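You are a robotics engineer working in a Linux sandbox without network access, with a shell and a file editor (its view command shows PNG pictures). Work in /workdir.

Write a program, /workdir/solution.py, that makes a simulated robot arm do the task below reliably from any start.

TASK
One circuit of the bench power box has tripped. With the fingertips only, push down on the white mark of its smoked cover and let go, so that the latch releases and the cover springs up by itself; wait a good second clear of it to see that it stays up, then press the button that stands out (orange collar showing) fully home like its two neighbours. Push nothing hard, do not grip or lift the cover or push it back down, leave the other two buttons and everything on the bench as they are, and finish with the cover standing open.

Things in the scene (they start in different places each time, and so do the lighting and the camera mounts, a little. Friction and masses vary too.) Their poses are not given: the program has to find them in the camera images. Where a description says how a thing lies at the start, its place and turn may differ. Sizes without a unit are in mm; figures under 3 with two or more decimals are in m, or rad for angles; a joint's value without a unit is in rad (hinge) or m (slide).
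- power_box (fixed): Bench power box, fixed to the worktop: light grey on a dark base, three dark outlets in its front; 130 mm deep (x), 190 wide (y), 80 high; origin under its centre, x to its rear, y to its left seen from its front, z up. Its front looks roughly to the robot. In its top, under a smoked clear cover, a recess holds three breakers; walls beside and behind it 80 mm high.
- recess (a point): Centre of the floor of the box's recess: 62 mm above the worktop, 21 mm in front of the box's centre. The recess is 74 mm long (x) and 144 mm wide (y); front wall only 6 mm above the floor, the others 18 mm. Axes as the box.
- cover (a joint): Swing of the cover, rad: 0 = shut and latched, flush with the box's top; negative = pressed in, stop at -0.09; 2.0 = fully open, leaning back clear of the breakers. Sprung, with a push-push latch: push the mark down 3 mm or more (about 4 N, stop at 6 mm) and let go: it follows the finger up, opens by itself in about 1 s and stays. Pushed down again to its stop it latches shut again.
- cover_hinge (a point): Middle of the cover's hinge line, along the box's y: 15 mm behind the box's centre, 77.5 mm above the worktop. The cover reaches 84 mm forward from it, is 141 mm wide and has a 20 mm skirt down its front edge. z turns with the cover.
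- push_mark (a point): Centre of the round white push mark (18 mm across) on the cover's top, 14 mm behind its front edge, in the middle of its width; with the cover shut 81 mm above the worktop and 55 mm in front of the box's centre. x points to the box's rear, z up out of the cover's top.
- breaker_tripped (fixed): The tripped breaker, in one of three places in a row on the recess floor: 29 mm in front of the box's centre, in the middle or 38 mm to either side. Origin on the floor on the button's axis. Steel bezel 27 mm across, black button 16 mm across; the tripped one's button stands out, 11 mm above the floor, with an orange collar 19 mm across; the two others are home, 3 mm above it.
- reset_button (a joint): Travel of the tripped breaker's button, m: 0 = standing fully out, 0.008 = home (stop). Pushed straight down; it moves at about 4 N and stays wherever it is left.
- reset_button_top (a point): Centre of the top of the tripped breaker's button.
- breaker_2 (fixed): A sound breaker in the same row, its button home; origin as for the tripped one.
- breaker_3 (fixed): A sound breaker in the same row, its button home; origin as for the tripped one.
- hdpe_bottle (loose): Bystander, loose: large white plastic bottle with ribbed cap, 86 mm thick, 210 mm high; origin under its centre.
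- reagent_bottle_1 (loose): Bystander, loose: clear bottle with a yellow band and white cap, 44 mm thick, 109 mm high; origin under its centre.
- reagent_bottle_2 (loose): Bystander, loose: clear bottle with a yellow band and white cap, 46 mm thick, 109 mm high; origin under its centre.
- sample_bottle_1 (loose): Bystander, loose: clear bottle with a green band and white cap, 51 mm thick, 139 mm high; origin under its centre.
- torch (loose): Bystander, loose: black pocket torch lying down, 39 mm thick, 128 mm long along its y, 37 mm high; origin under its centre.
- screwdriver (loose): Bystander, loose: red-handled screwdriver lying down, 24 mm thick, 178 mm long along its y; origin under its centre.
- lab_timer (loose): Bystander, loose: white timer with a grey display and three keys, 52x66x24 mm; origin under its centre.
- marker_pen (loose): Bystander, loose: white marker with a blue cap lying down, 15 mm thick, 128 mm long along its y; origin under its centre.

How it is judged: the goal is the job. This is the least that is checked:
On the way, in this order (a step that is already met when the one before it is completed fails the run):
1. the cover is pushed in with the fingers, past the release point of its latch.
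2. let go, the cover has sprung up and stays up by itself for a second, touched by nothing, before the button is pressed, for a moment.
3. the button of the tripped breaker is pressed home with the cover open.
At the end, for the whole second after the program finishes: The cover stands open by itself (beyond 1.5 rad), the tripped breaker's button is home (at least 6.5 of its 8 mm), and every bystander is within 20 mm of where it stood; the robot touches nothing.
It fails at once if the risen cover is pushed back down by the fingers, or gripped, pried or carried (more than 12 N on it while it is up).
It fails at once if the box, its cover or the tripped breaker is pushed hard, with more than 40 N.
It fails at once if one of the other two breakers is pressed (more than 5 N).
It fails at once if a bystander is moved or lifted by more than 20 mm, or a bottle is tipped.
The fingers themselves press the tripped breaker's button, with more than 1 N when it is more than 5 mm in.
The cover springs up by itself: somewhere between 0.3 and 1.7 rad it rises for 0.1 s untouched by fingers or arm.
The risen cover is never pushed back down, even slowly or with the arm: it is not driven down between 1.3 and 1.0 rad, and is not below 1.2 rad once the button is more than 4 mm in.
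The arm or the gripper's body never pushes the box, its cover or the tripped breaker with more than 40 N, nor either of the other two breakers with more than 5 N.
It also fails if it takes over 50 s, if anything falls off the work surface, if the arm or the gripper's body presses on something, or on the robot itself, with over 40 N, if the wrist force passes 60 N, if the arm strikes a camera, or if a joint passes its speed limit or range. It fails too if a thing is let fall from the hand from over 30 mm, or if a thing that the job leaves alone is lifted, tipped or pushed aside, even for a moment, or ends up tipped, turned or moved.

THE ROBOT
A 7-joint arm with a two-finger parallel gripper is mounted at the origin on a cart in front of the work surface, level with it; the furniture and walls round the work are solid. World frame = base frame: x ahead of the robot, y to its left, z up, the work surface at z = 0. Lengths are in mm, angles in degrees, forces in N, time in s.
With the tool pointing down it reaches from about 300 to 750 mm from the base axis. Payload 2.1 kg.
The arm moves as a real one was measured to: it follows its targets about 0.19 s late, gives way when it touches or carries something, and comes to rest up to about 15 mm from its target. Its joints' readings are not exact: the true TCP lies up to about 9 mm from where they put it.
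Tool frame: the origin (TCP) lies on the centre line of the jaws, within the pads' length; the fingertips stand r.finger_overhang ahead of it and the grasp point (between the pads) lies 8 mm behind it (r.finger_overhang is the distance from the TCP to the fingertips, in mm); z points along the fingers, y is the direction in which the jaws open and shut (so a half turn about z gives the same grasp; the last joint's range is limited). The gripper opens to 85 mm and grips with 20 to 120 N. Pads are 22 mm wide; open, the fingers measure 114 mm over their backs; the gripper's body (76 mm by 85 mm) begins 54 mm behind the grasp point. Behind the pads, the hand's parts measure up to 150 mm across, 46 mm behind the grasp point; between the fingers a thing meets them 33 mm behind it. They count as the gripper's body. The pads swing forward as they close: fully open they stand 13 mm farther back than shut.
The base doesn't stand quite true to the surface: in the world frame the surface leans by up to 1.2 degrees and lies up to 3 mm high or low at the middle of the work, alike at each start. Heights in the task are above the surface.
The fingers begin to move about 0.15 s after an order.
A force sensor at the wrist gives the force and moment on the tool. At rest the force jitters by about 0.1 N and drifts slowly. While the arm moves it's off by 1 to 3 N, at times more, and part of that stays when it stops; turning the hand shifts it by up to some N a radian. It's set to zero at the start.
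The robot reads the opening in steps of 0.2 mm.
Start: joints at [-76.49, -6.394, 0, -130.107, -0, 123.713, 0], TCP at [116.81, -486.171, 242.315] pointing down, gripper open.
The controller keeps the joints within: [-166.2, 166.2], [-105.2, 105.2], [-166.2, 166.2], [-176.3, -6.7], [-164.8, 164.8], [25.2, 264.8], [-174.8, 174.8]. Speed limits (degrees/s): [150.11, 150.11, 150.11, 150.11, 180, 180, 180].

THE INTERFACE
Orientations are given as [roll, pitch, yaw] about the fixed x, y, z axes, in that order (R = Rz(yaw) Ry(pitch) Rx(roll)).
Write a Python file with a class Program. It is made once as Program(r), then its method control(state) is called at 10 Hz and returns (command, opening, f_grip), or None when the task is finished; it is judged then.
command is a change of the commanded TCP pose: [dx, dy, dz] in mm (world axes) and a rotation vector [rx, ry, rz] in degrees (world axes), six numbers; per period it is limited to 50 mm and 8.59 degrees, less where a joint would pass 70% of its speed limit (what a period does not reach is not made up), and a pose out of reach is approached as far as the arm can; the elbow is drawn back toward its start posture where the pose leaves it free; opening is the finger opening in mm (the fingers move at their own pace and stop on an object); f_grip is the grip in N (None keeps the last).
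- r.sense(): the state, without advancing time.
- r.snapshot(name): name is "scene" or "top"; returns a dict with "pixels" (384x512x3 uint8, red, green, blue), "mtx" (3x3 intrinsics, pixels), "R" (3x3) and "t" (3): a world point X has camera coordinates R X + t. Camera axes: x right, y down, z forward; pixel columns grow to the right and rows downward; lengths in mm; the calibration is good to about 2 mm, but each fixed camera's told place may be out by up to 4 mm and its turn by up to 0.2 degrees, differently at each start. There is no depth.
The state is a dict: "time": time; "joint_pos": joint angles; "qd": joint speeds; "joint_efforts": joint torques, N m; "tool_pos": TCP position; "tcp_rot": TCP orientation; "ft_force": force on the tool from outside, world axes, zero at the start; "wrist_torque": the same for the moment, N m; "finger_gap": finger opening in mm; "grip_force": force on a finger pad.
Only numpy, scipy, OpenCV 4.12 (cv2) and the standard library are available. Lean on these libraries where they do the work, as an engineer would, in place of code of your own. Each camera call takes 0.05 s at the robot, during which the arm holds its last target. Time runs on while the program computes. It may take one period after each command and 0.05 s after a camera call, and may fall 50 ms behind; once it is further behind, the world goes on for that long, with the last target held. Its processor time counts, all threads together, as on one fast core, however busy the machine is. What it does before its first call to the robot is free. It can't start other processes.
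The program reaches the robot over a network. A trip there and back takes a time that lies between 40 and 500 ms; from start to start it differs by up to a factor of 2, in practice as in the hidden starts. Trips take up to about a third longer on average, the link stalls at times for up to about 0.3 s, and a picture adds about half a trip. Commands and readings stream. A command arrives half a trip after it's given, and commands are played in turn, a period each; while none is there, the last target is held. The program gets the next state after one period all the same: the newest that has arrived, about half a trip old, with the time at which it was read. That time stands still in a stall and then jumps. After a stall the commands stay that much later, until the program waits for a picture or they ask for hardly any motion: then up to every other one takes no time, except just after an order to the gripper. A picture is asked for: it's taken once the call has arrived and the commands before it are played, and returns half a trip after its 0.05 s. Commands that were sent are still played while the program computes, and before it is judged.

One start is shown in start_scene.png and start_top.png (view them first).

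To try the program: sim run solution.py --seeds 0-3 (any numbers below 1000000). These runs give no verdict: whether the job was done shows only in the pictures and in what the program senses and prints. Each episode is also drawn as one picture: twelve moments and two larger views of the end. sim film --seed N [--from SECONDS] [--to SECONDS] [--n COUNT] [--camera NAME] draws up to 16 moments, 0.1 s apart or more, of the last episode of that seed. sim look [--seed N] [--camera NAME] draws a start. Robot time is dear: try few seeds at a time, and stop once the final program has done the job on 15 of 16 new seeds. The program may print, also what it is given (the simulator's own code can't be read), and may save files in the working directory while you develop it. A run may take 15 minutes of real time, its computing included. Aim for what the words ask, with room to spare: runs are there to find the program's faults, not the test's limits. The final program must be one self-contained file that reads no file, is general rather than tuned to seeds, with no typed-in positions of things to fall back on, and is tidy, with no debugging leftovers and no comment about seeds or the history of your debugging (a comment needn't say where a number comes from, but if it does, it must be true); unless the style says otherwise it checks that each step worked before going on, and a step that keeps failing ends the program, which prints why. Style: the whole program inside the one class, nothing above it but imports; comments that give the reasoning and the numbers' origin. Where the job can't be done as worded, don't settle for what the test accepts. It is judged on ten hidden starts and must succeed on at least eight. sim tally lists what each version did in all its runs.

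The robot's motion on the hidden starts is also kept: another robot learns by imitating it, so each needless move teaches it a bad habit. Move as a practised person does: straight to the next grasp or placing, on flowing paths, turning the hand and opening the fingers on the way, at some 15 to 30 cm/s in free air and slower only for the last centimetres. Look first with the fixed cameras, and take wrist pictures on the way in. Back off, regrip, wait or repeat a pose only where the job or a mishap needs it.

View /workdir/start_scene.png

View /workdir/start_top.png

```bash
cd /workdir; ls -la; sim --help; sim run --help; sim look --help; sim film --help; nproc; python3 -c "import cv2,scipy,numpy;print(cv2.__version__,scipy.__version__,numpy.__version__)"
```

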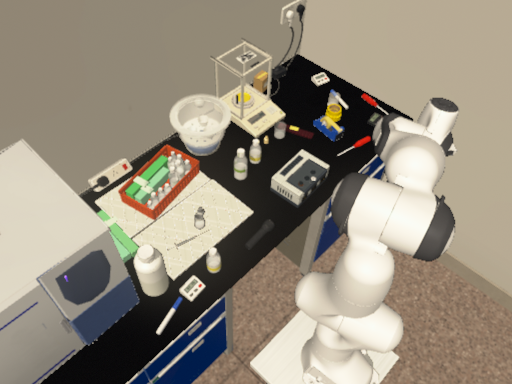

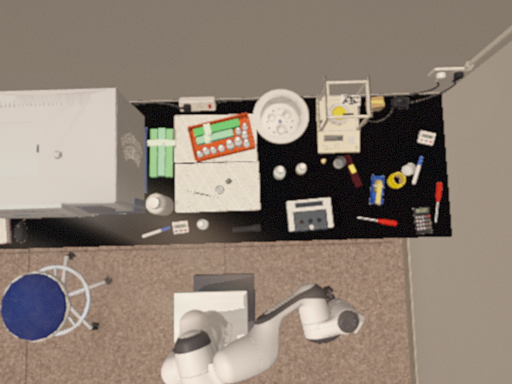

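```text
total 552
drwxr-xr-x  3 agent agent   4096 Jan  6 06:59 .
drwxr-xr-x 23 root  root    4096 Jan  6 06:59 ..
drwxr-xr-x  2 agent agent   4096 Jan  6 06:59 pics
-rw-r--r--  1 agent agent 246453 Jan  1  1970 start_scene.png
-rw-r--r--  1 agent agent 301052 Jan  1  1970 start_top.png
usage: sim [-h] {run,look,film,tally} ...

positional arguments:
  {run,look,film,tally}

options:
  -h, --help            show this help message and exit
usage: sim run [-h] [--seeds SEEDS] [--film] program

positional arguments:
  program

options:
  -h, --help     show this help message and exit
  --seeds SEEDS
  --film
usage: sim look [-h] [--seed SEED] [--camera CAMERA]

options:
  -h, --help       show this help message and exit
  --seed SEED
  --camera CAMERA
usage: sim film [-h] [--seed SEED] [--from START] [--to STOP] [--n N]
                [--camera CAMERA]

options:
  -h, --help       show this help message and exit
  --seed SEED
  --from START
  --to STOP
  --n N
  --camera CAMERA
4
4.12.0 1.16.1 2.3.5
```

```bash
cd /workdir; mkdir -p data; cat > grab.py <<'E'
import numpy as np, pickle, os, time
class Program:
    def __init__(self, r):
        self.r=r
        print([a for a in dir(r) if not a.startswith('_')], r.finger_overhang)
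        s=r.sense(); print(s)
        d={n:[r.snapshot(n) for _ in range(2)] for n in ('top','scene')}
        print(r.sense()['time'])
        k=len(os.listdir('data'))
        pickle.dump(d,open('data/g%d.pkl'%time.time_ns(),'wb'))
        for n in d: print({k:v for k,v in d[n][0].items() if k!='pixels'})
    def control(self,s): return None
E
time sim run grab.py --seeds 0-3; ls data pics; sim look --seed 1; sim tally
```

```text
seed 0: ran (1.82 s)
  peaks (forces smoothed over 0.04 s; joint_speed as a share of its limit): {'wrist_N': 0.05, 'joint_speed': 0.0}
  printed:
    ['PlanningError', 'finger_overhang', 'sense', 'snapshot'] 11.0
    {'time': 0.0, 'joint_pos': array([-7.64901262e+01, -6.29059190e+00,  4.76981225e-04, -1.30135071e+02,
            7.75400251e-06,  1.23721718e+02,  4.71835540e-04]), 'qd': array([-0.19535302, -0.10988642, -0.16476524, -0.05958905,  0.07864336,
            0.31857706,  0.10235493]), 'joint_efforts': array([  0.11511623, -27.27644374,   0.07152415,  23.02487566,
             0.65819671,   2.43406553,   0.07987621]), 'tool_pos': array([ 116.73592426, -485.85379772,  241.20444142]), 'tcp_rot': array([ 1.79999953e+02,  1.22760994e-01, -7.64901284e+01]), 'ft_force': array([0., 0., 0.]), 'wrist_torque': array([-0.00224233, -0.00145042, -0.00337282]), 'grip_force': 0.0, 'finger_gap': 85.491}
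    0.4917
    {'mtx': array([[433.78734152,   0.        , 259.87045465],
           [  0.        , 433.78734152, 189.73149737],
           [  0.        ,   0.        ,   1.        ]]), 'R': array([[ 0.00411487, -0.99987389,  0.01533887],
           [-0.99605011, -0.00545872, -0.08862494],
           [ 0.08869749, -0.01491361, -0.99594696]]), 't': array([-222.18223015,  577.05574581, 1857.09076868])}
    {'mtx': array([[456.56848381,   0.        , 243.84858188],
           [  0.        , 456.56848381, 187.1093626 ],
           [  0.        ,   0.        ,   1.        ]]), 'R': array([[-0.74575563, -0.66619489, -0.00573707],
           [-0.51670789,  0.58380907, -0.6262427 ],
           [ 0.42054904, -0.46405963, -0.77960706]]), 't': array([ 238.80800963,  470.10353314, 1314.47949931])}
seed 1: ran (1.83 s)
  peaks (forces smoothed over 0.04 s; joint_speed as a share of its limit): {'wrist_N': 0.05, 'joint_speed': 0.0}
  printed:
    ['PlanningError', 'finger_overhang', 'sense', 'snapshot'] 11.0
    {'time': 0.0, 'joint_pos': array([-7.64898220e+01, -6.29031307e+00,  5.26711746e-05, -1.30135373e+02,
            9.37021831e-05,  1.23722522e+02, -1.29545862e-04]), 'qd': array([-0.16580545, -0.03484617,  0.22074021,  0.11521293,  0.1040072 ,
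            0.1652021 ,  0.16024401]), 'joint_efforts': array([  0.12224646, -27.22338807,   0.09702995,  23.08803251,
             0.70545803,   2.45444263,   0.0790455 ]), 'tool_pos': array([ 116.73552374, -485.8550732 ,  241.20084685]), 'tcp_rot': array([-1.79999928e+02,  1.22537911e-01, -7.64896921e+01]), 'ft_force': array([0., 0., 0.]), 'wrist_torque': array([ 0.00332833, -0.00761508,  0.002253  ]), 'grip_force': 0.0, 'finger_gap': 85.491}
    0.5083
    {'mtx': array([[433.78734152,   0.        , 259.87045465],
           [  0.        , 433.78734152, 189.73149737],
           [  0.        ,   0.        ,   1.        ]]), 'R': array([[-0.0193206 , -0.99965989,  0.01751629],
           [-0.99730039,  0.01802772, -0.07118243],
           [ 0.07084244, -0.01884429, -0.9973095 ]]), 't': array([-228.04549188,  551.09876224, 1863.1611314 ])}
    {'mtx': array([[456.56848381,   0.        , 243.84858188],
           [  0.        , 456.56848381, 187.1093626 ],
           [  0.        ,   0.        ,   1.        ]]), 'R': array([[-0.71408184, -0.70001924,  0.00775829],
           [-0.54816971,  0.55222014, -0.62814241],
           [ 0.43542749, -0.45279795, -0.77805972]]), 't': array([ 265.30053197,  485.32299437, 1313.58995384])}
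seed 2: ran (1.77 s)
  peaks (forces smoothed over 0.04 s; joint_speed as a share of its limit): {'wrist_N': 0.05, 'joint_speed': 0.0}
  printed:
    ['PlanningError', 'finger_overhang', 'sense', 'snapshot'] 11.0
    {'time': 0.0, 'joint_pos': array([-7.64894124e+01, -6.29030266e+00,  2.48355411e-04, -1.30135099e+02,
           -2.37319503e-04,  1.23722766e+02,  7.32216098e-05]), 'qd': array([ 0.13266544,  0.04577333,  0.12366821, -0.20689715,  0.07906354,
            0.06210175,  0.09778407]), 'joint_efforts': array([ 1.14159084e-01, -2.72720872e+01,  1.77340430e-02,  2.30242969e+01,
            6.72731877e-01,  2.43766634e+00,  2.24881064e-02]), 'tool_pos': array([ 116.74035695, -485.8571203 ,  241.20329527]), 'tcp_rot': array([ 1.79999776e+02,  1.22029751e-01, -7.64891071e+01]), 'ft_force': array([0., 0., 0.]), 'wrist_torque': array([ 0.00083823,  0.0043731 , -0.00238175]), 'grip_force': 0.0, 'finger_gap': 85.491}
    0.4583
    {'mtx': array([[433.78734152,   0.        , 259.87045465],
           [  0.        , 433.78734152, 189.73149737],
           [  0.        ,   0.        ,   1.        ]]), 'R': array([[-0.02903784, -0.99953554,  0.00924749],
           [-0.99584806,  0.02812973, -0.08657571],
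           [ 0.08627537, -0.01172307, -0.99620235]]), 't': array([-215.17233646,  568.95609332, 1884.04038463])}
    {'mtx': array([[456.56848381,   0.        , 243.84858188],
           [  0.        , 456.56848381, 187.1093626 ],
           [  0.        ,   0.        ,   1.        ]]), 'R': array([[-0.71928308, -0.69461136,  0.01212076],
           [-0.54692621,  0.55542183, -0.62640107],
           [ 0.42837317, -0.45718885, -0.77940669]]), 't': array([ 228.54148588,  485.81121666, 1321.0234763 ])}
seed 3: ran (1.83 s)
  peaks (forces smoothed over 0.04 s; joint_speed as a share of its limit): {'wrist_N': 0.05, 'joint_speed': 0.0}
  printed:
    ['PlanningError', 'finger_overhang', 'sense', 'snapshot'] 11.0
    {'time': 0.0, 'joint_pos': array([-7.64897075e+01, -6.29035740e+00, -5.55322541e-05, -1.30135133e+02,
            5.03196570e-04,  1.23722362e+02,  1.69161736e-04]), 'qd': array([ 0.02719291,  0.08565227, -0.03729791, -0.15985122, -0.01883054,
           -0.11111709,  0.0714339 ]), 'joint_efforts': array([  0.16802443, -27.24943055,   0.04543383,  22.9758437 ,
             0.67135253,   2.46846119,   0.09011845]), 'tool_pos': array([ 116.73706445, -485.85578711,  241.20288269]), 'tcp_rot': array([-1.79999576e+02,  1.22413994e-01, -7.64902112e+01]), 'ft_force': array([0., 0., 0.]), 'wrist_torque': array([-0.00221515, -0.00307946, -0.00470903]), 'grip_force': 0.0, 'finger_gap': 85.491}
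    0.5083
    {'mtx': array([[433.78734152,   0.        , 259.87045465],
           [  0.        , 433.78734152, 189.73149737],
           [  0.        ,   0.        ,   1.        ]]), 'R': array([[-0.01255336, -0.99986065,  0.01100447],
           [-0.99701012,  0.0116769 , -0.07638375],
           [ 0.07624461, -0.01193044, -0.99701777]]), 't': array([-225.55514593,  561.40233943, 1883.69484158])}
    {'mtx': array([[456.56848381,   0.        , 243.84858188],
           [  0.        , 456.56848381, 187.1093626 ],
           [  0.        ,   0.        ,   1.        ]]), 'R': array([[-0.70386175, -0.70985127,  0.02626424],
           [-0.56551215,  0.53759925, -0.62544628],
           [ 0.4298542 , -0.45508046, -0.77982507]]), 't': array([ 233.49683986,  492.24085273, 1325.11793237])}
4 run
data:
g1799218796857755713.pkl
g1799218796930327425.pkl
g1799218796976376828.pkl
g1799218797070221635.pkl

pics:
picture: /workdir/pics/look_1.png
version 1, grab.py: 4 runs, on seeds 0-3; peak wrist force 0 N, highest fall 0 mm, largest shift of a thing to be left alone 0 mm
The program as it stands hasn't run.

real	0m8.806s
user	0m0.029s
sys	0m0.000s
```

```bash
cd /workdir; cat > crop.py <<'E'
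import pickle,glob,cv2,numpy as np,sys
rows=[]
for f in sorted(glob.glob('data/g*.pkl')):
    d=pickle.load(open(f,'rb'))
    print(np.abs(d['top'][0]['pixels'].astype(float)-d['top'][1]['pixels']).mean())
    rows.append(np.hstack([d[n][0]['pixels'][...,::-1] for n in('top','scene')]))
cv2.imwrite('pics/all.png',np.vstack(rows))
E
python3 crop.py; python3 -c "
import cv2;print(cv2.imread('pics/look_1.png').shape)"
```

View /workdir/pics/all.png

View /workdir/pics/look_1.png

```text
2.1161126030815973
2.1064080132378473
2.02426995171441
2.074371337890625
(384, 512, 3)
```

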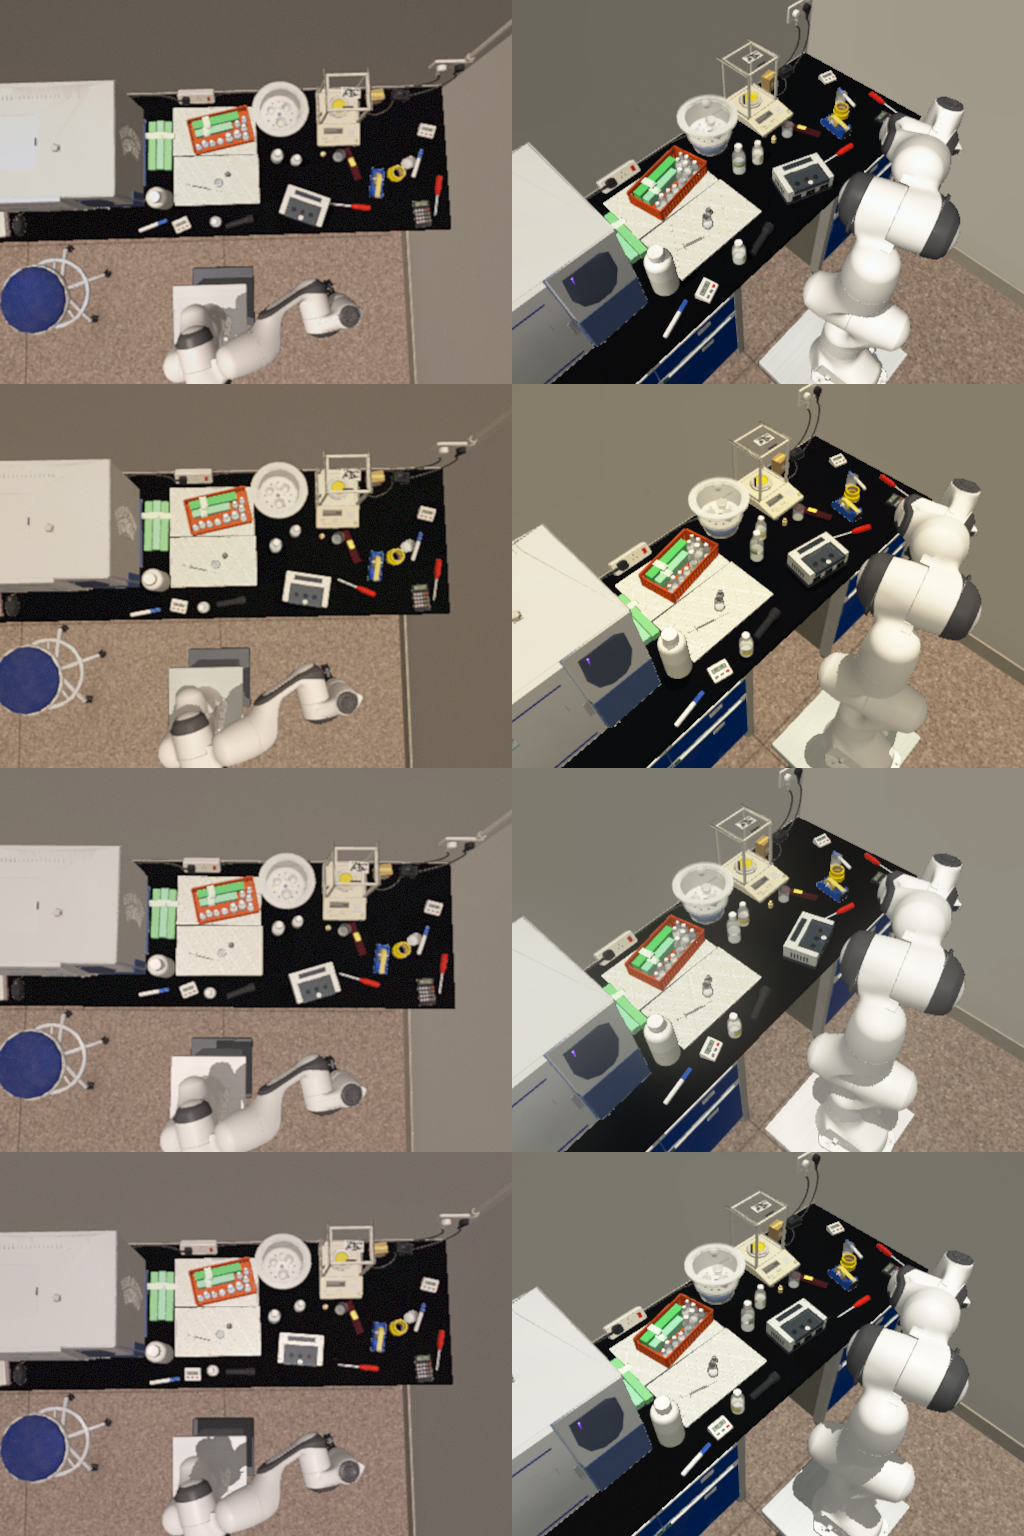

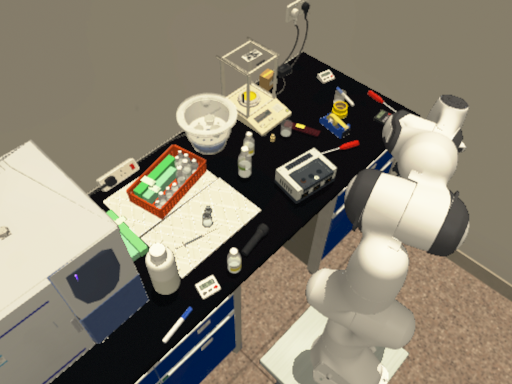

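```bash
cd /workdir; cat > crop.py <<'E'
import pickle,glob,cv2,numpy as np,sys
rows=[]
for f in sorted(glob.glob('data/g*.pkl')):
    d=pickle.load(open(f,'rb'))
    row=[]
    for n in('top','scene'):
        c=d[n][0]; p=c['mtx']@(c['R']@np.array([470,-415,60])+c['t']); u,v=(p[:2]/p[2]).astype(int)
        row.append(cv2.resize(c['pixels'][v-40:v+40,u-45:u+45,::-1],None,fx=6,fy=6,interpolation=cv2.INTER_CUBIC))
        print(-c['R'].T@c['t'])
    rows.append(np.hstack(row))
cv2.imwrite('pics/all.png',np.vstack(rows))
E
python3 crop.py
```

View /workdir/pics/all.png

```text
[ 397.79940398 -208.99024267 1928.13304885]
[-135.80209952  492.87456322 1331.15710141]
[ 413.21414616 -202.79303153 1901.37136021]
[-116.48751364  512.50118037 1324.84510311]
[ 410.97139714 -191.30830744 1904.11345317]
[-131.80446949  494.63883397 1320.54646158]
[ 413.2707647  -209.60583879 1923.44135189]
[-126.88982984  504.15499476 1335.09777857]
```

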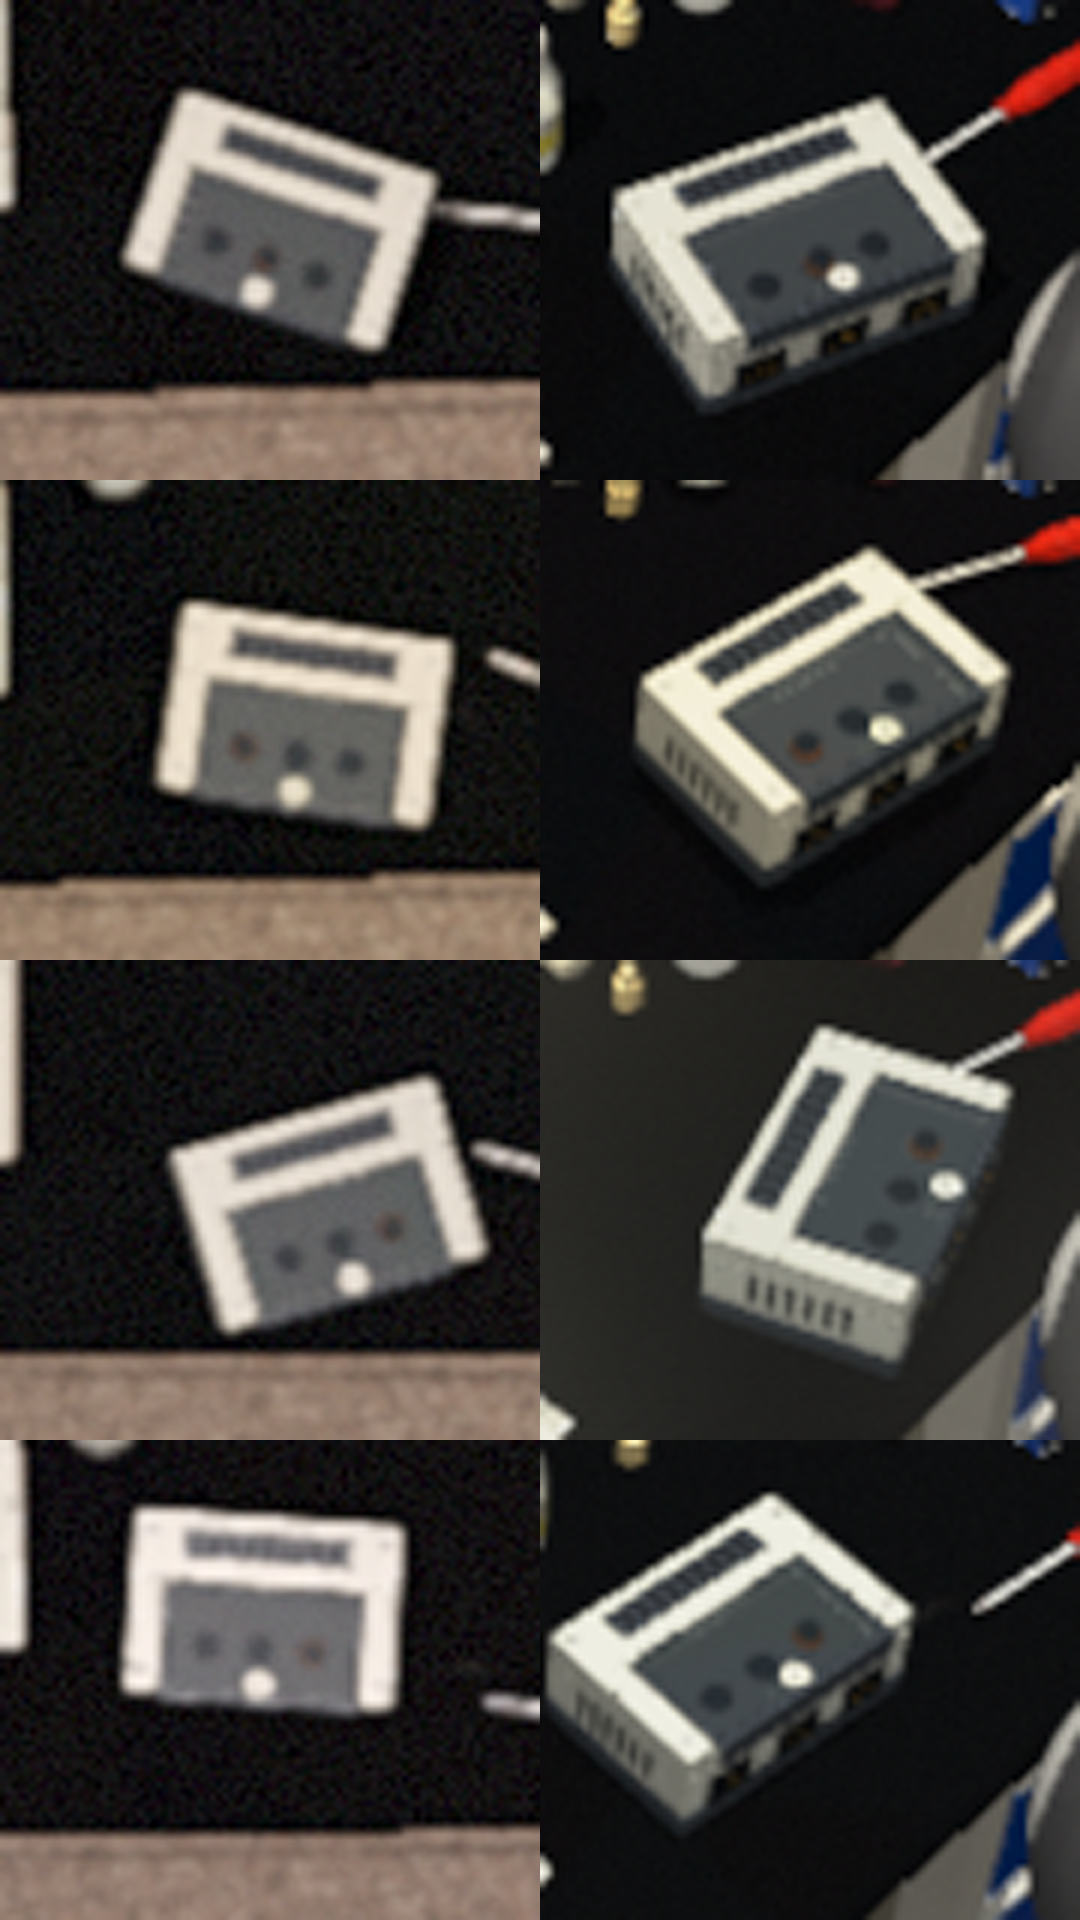

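```bash
cd /workdir; cat > vis0.py <<'E'
import pickle,glob,cv2,numpy as np,time
from scipy.optimize import least_squares
from scipy.special import ndtr
from scipy.ndimage import map_coordinates
def proj(c,X):
    p=(X@c['R'].T+c['t'])@c['mtx'].T; return p[...,:2]/p[...,2:]
def rect(c,pose,z,xs,ys,img=None):
    X,Y=np.meshgrid(xs,ys,indexing='ij'); cs,sn=np.cos(pose[2]),np.sin(pose[2])
    W=np.stack([pose[0]+cs*X-sn*Y,pose[1]+sn*X+cs*Y,0*X+z],-1)
    uv=proj(c,W).astype(np.float32)
    return cv2.remap((c['pixels'] if img is None else img).astype(np.float32),uv[...,0],uv[...,1],cv2.INTER_CUBIC)
def model(X,Y,b):
    box=lambda x0,x1,w:(ndtr((X-x0)/b)-ndtr((X-x1)/b))*(ndtr((Y+w)/b)-ndtr((Y-w)/b))
    top=box(-65,65,95); cov=box(-69,16,72); vent=box(33,53,58); mark=ndtr((9-np.hypot(X+55,Y))/b)
    return top-box(-65,16,72)-0.7*vent+0.35*cov+0.65*mark
def coarse(c):
    xs=np.arange(200,850,4.);ys=np.arange(-750,750,4.)
    im=rect(c,(0,0,0),80,xs,ys).mean(2)
    g=np.arange(-29,30)*4.;X,Y=np.meshgrid(g,g,indexing='ij');best=(-1,)
    for a in np.radians(np.arange(-60,61,6)):
        T=model(np.cos(a)*X+np.sin(a)*Y,-np.sin(a)*X+np.cos(a)*Y,3).astype(np.float32)
        m=cv2.matchTemplate(im,T,cv2.TM_CCOEFF_NORMED);_,v,_,(j,i)=cv2.minMaxLoc(m)
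        if v>best[0]:best=(v,xs[i+29],ys[j+29],a)
    return best
def fine(c,p0,name,z=80):
    xs=np.arange(-75,76,2.);ys=np.arange(-105,106,2.);X,Y=np.meshgrid(xs,ys,indexing='ij')
    T=model(X,Y,2.6); m=np.ones_like(X,bool)
    if name=='scene': m=(X>-62)&(Y<90)
    A=np.c_[T[m],np.ones(m.sum())]
    def f(p):
        v=rect(c,(p[0],p[1],p[2]/100),z,xs,ys).mean(2)[m]; k=np.linalg.lstsq(A,v,rcond=None)[0]; return (v-A@k)/k[0]
    def jac(p): return np.stack([(f(p+e)-f(p-e))/2 for e in np.eye(3)],1)
    r=least_squares(f,[p0[0],p0[1],p0[2]*100],jac,loss='soft_l1',f_scale=.1,xtol=1e-4)
    return np.array([r.x[0],r.x[1],r.x[2]/100]),np.std(r.fun)
if __name__=='__main__':
  rows=[]
  for f in sorted(glob.glob('data/g*.pkl')):
    d=pickle.load(open(f,'rb'));t=time.time();b=coarse(d['top'][0]);print(np.round(b,2),time.time()-t)
    row=[]
    for n in('top','scene'):
        for k in (0,1):
            p,e=fine(d[n][k],b[1:],n);print(n,np.round([p[0],p[1],np.degrees(p[2]),e],2))
        row.append(rect(d[n][0],p,80,np.arange(90,-90,-.4),np.arange(110,-110,-.4))[...,::-1])
    rows.append(np.hstack(row))
  im=np.vstack(rows).clip(0,255).astype(np.uint8);cv2.imwrite('pics/all.png',im)
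E
python3 vis0.py
```

View /workdir/pics/all.png

```text
[ 9.70e-01  4.88e+02 -4.18e+02 -3.10e-01] 0.042931318283081055
top [ 4.8694e+02 -4.1847e+02 -2.0740e+01  7.0000e-02]
top [ 4.8695e+02 -4.1847e+02 -2.0740e+01  7.0000e-02]
scene [ 4.8144e+02 -4.1137e+02 -2.0450e+01  7.0000e-02]
scene [ 4.8143e+02 -4.1137e+02 -2.0460e+01  7.0000e-02]
[ 9.50e-01  4.76e+02 -4.30e+02 -2.10e-01] 0.03417658805847168
top [ 4.7652e+02 -4.3180e+02 -9.5800e+00  6.0000e-02]
top [ 4.7652e+02 -4.3180e+02 -9.5900e+00  6.0000e-02]
scene [ 4.8154e+02 -4.3416e+02 -9.2800e+00  7.0000e-02]
scene [ 4.8154e+02 -4.3417e+02 -9.2800e+00  7.0000e-02]
[ 9.30e-01  4.72e+02 -4.50e+02  3.10e-01] 0.032396554946899414
top [ 4.7161e+02 -4.4863e+02  1.6660e+01  8.0000e-02]
top [ 4.7161e+02 -4.4864e+02  1.6660e+01  8.0000e-02]
scene [ 4.6189e+02 -4.4908e+02  1.6780e+01  8.0000e-02]
scene [ 4.6189e+02 -4.4908e+02  1.6780e+01  8.0000e-02]
[ 9.70e-01  5.24e+02 -4.06e+02 -1.00e-01] 0.03192138671875
top [ 5.2310e+02 -4.0422e+02 -4.7500e+00  8.0000e-02]
top [ 5.2309e+02 -4.0423e+02 -4.7500e+00  8.0000e-02]
scene [ 5.2880e+02 -4.0349e+02 -4.3800e+00  6.0000e-02]
scene [ 5.2880e+02 -4.0349e+02 -4.3800e+00  6.0000e-02]
```

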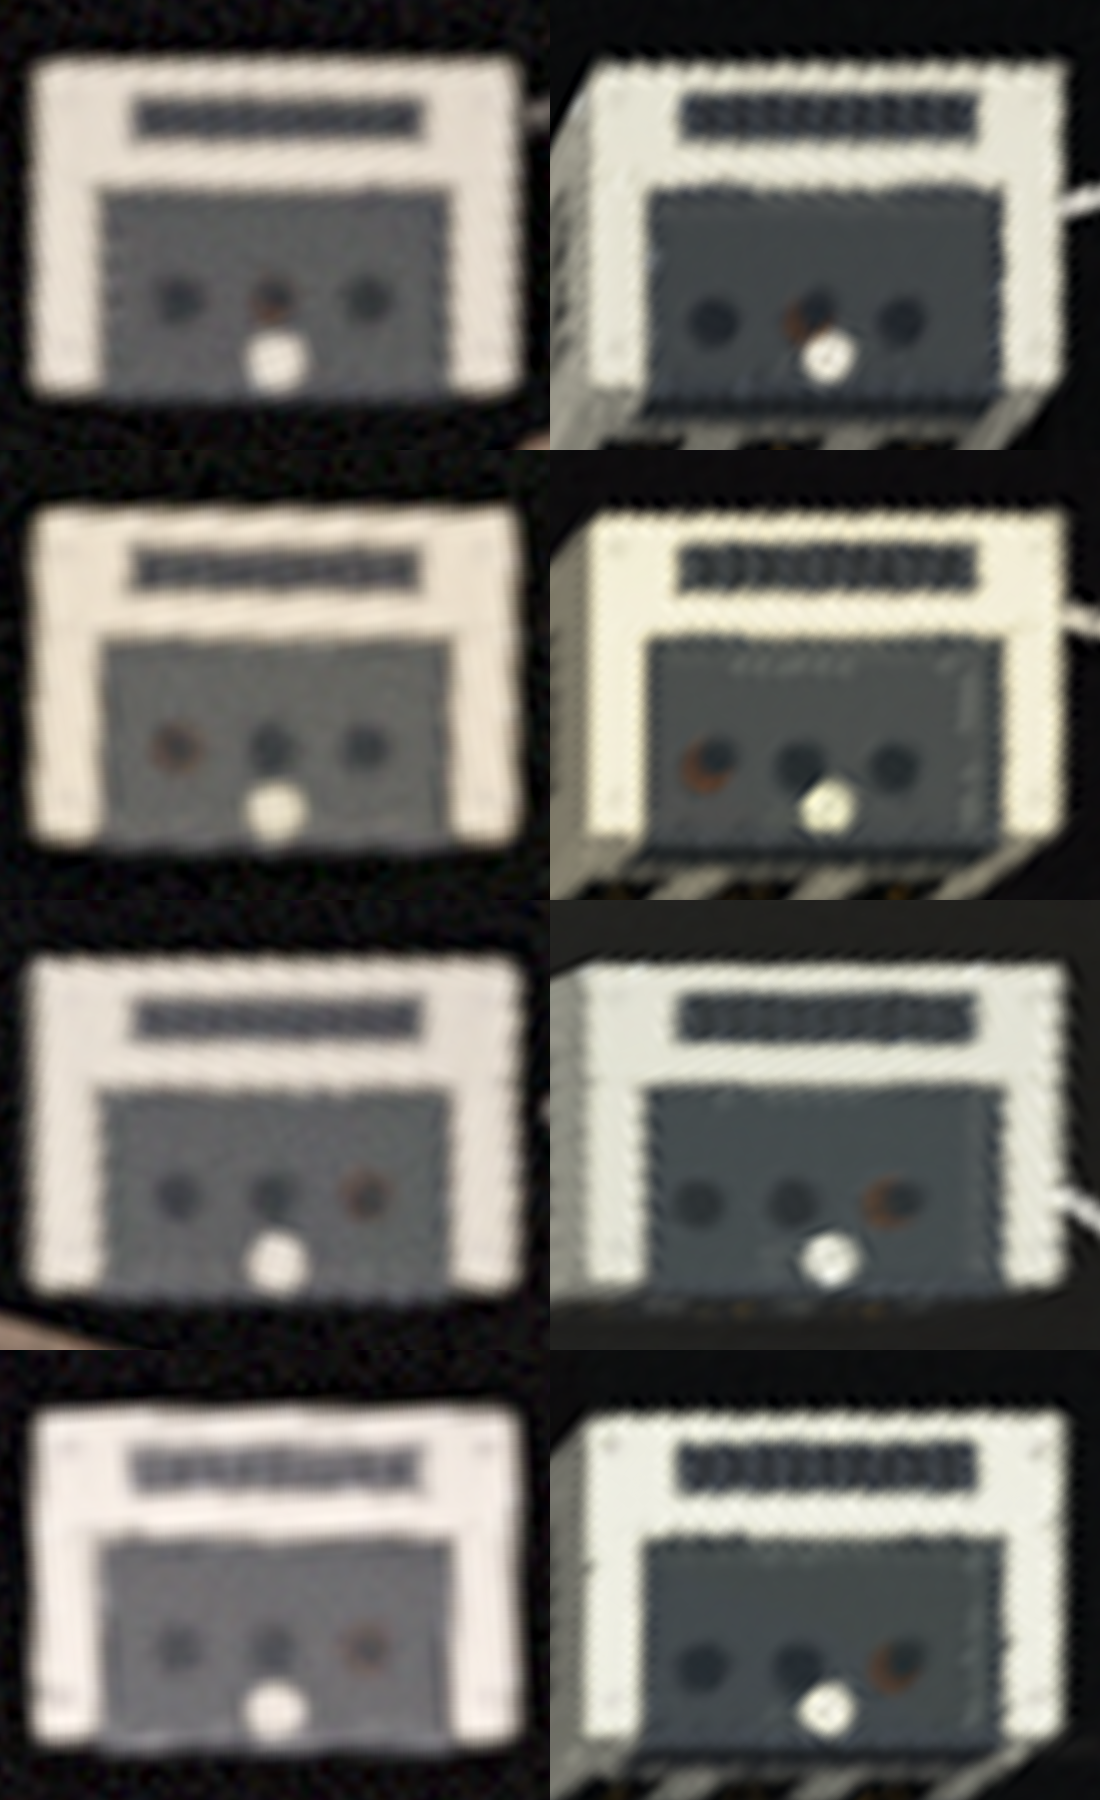

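```bash
cd /workdir; (sed -n '/^import/,/^if __name__/p' vis0.py | grep -v '^if __name__'; cat <<'E'
from scipy.spatial.transform import Rotation as Rot
class Program:
    def __init__(s,r):
        s.r=r; s.log=[]; s.pics=[]; s.g=s.run(); s.name='data/e%d.pkl'%time.time_ns()
    def control(s,st):
        s.s=st
        try: c=next(s.g)
        except StopIteration:
            pickle.dump(dict(log=s.log,pics=s.pics,box=s.box,fits=s.fits),open(s.name,'wb')); return None
        s.log.append(dict(st,cmd=s.cmd.copy(),ph=s.ph)); return c,0.,20.
    def snap(s,tag):
        for n in('top','scene'): s.pics.append((tag,n,s.r.snapshot(n),s.r.sense()))
    def move(s,goal,T,rv=np.zeros(3)):
        n=int(round(T*10));p0=s.cmd.copy();u0=0
        for i in range(1,n+1):
            t=i/n;u=10*t**3-15*t**4+6*t**5;d=(goal-p0)*(u-u0);s.cmd=s.cmd+d
            yield np.r_[d,rv*(u-u0)];u0=u
    def hold(s,T):
        for i in range(int(T*10)): yield np.zeros(6)
    def push(s,F):
        f0=s.s['ft_force'][2]
        for i in range(70):
            if s.s['ft_force'][2]-f0>F:break
            s.cmd=s.cmd+[0,0,-1];yield np.r_[0,0,-1.,0,0,0]
    def run(s):
        s.snap('start');top,sc=s.pics[0][2],s.pics[1][2]
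        b=coarse(top);s.fits=[fine(top,b[1:],'top')[0],fine(sc,b[1:],'scene')[0]];s.box=p=np.mean(s.fits,0)
        Rb=Rot.from_euler('z',p[2]);W=lambda x,y,z:Rb.apply([x,y,z+11])+[p[0],p[1],0]
        red=[]
        im=sc['pixels'].astype(np.float32)
        for y in(-38,0,38):
            q=s.fits[1]; dd=Rb.inv().apply(-sc['R'].T@sc['t']-[q[0],q[1],68]);o=dd[:2]/dd[2]*12
            a=rect(sc,q,80,np.arange(-10,11,2.)-29+o[0],np.arange(-10,11,2.)+y+o[1]);red.append((a[...,0]-a[...,2]).mean())
        y=(-38,0,38)[np.argmax(red)];print(p,red,y)
        s.cmd=s.s['tool_pos'].copy();s.ph='go'
        rv=(Rot.from_euler('xyz',[np.pi,0,p[2]])*Rot.from_euler('xyz',s.s['tcp_rot'],degrees=True).inv()).as_rotvec(degrees=True)
        g=W(-55,0,105)
        yield from s.move(g,2.2,rv);s.ph='hold';yield from s.hold(1.2);s.snap('hover');print('err',s.s['tool_pos']-g,s.s['tcp_rot'])
        s.ph='corr';yield from s.move(s.cmd+g-s.s['tool_pos'],.4);yield from s.hold(1.2);print('err',s.s['tool_pos']-g)
        s.ph='push';yield from s.push(8);s.ph='hold';yield from s.hold(.8);s.snap('push');print('at',s.s['tool_pos']-W(-55,0,81),s.s['ft_force'])
        off=s.cmd-s.s['tool_pos'];off[2]=0
        s.ph='up';yield from s.move(W(-55,0,92)+off,.4);yield from s.move(W(-110,0,115)+off,.7);s.ph='hold';yield from s.hold(2);s.snap('wait')
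        g=W(-29,y,95);s.ph='go';yield from s.move(g+off,1.);s.ph='hold';yield from s.hold(1.2);s.snap('hover2');print('err',s.s['tool_pos']-g)
        s.ph='corr';yield from s.move(s.cmd+g-s.s['tool_pos'],.4);yield from s.hold(1.2);print('err',s.s['tool_pos']-g)
        s.ph='push';yield from s.push(9);s.ph='hold';yield from s.hold(.8);s.snap('push2');print('at',s.s['tool_pos']-W(-29,y,65),s.s['ft_force'])
        s.ph='up';yield from s.move(s.cmd+[0,0,30],.5);yield from s.move(W(-110,0,150)+off,.8);yield from s.hold(.6);s.snap('end')
E
) > exp1.py; sim run exp1.py --seeds 0-1; ls data pics
```

```text
seed 0: ran (27.88 s, 0.08 s of it while the program computed)
  peaks (forces smoothed over 0.04 s; joint_speed as a share of its limit): {'wrist_N': 10.19, 'joint_speed': 0.28}
  printed:
    [ 4.66751321e+02 -4.48854752e+02  2.91833155e-01] [np.float32(4.7848215), np.float32(-7.872401), np.float32(-7.9179316)] -38
    err [-4.33027193  3.91476583 -1.49237721] [-179.67051455    0.48146649   16.25781622]
    err [ 0.55328234 -0.64151302  0.60436956]
    at [-0.72359722  0.7725765  -3.82542653] [-3.68183185  1.88766865  9.32190017]
    err [ 4.01239359 -3.7020144  -2.1025421 ]
    err [ 4.00889448 -3.70381366 -2.10238731]
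    at [-0.5778115   1.3424114   3.07113546] [-3.09372756  1.5583125   9.81805942]
seed 1: ran (27.97 s, 0.09 s of it while the program computed)
  peaks (forces smoothed over 0.04 s; joint_speed as a share of its limit): {'wrist_N': 11.33, 'joint_speed': 0.19}
  printed:
    [ 4.79032238e+02 -4.32984636e+02 -1.64605413e-01] [np.float32(-6.087317), np.float32(-3.8929484), np.float32(9.860899)] 38
    err [-4.88550953  3.75003646 -1.0531575 ] [-179.97023536    0.66662387   -9.89878923]
    err [ 0.42730084 -0.69197852  0.48652931]
    at [-0.14742416 -0.03621515 -4.44794523] [-2.76657277  3.34025946  9.82114679]
    err [ 3.79193403 -2.09014645 -1.81513582]
    err [ 2.64178363 -3.41244452 -1.83642581]
    at [-1.87533627 -0.04287546  1.60881191] [-2.81368404  3.42980783 10.83822131]
seed 0 drawn, picture: /workdir/pics/film_6_0.png
seed 1 drawn, picture: /workdir/pics/film_6_1.png
2 run
data:
e1799218890438285777.pkl
e1799218890459582682.pkl
g1799218796857755713.pkl
g1799218796930327425.pkl
g1799218796976376828.pkl
g1799218797070221635.pkl

pics:
all.png
film_6_0.png
film_6_1.png
look_1.png
```

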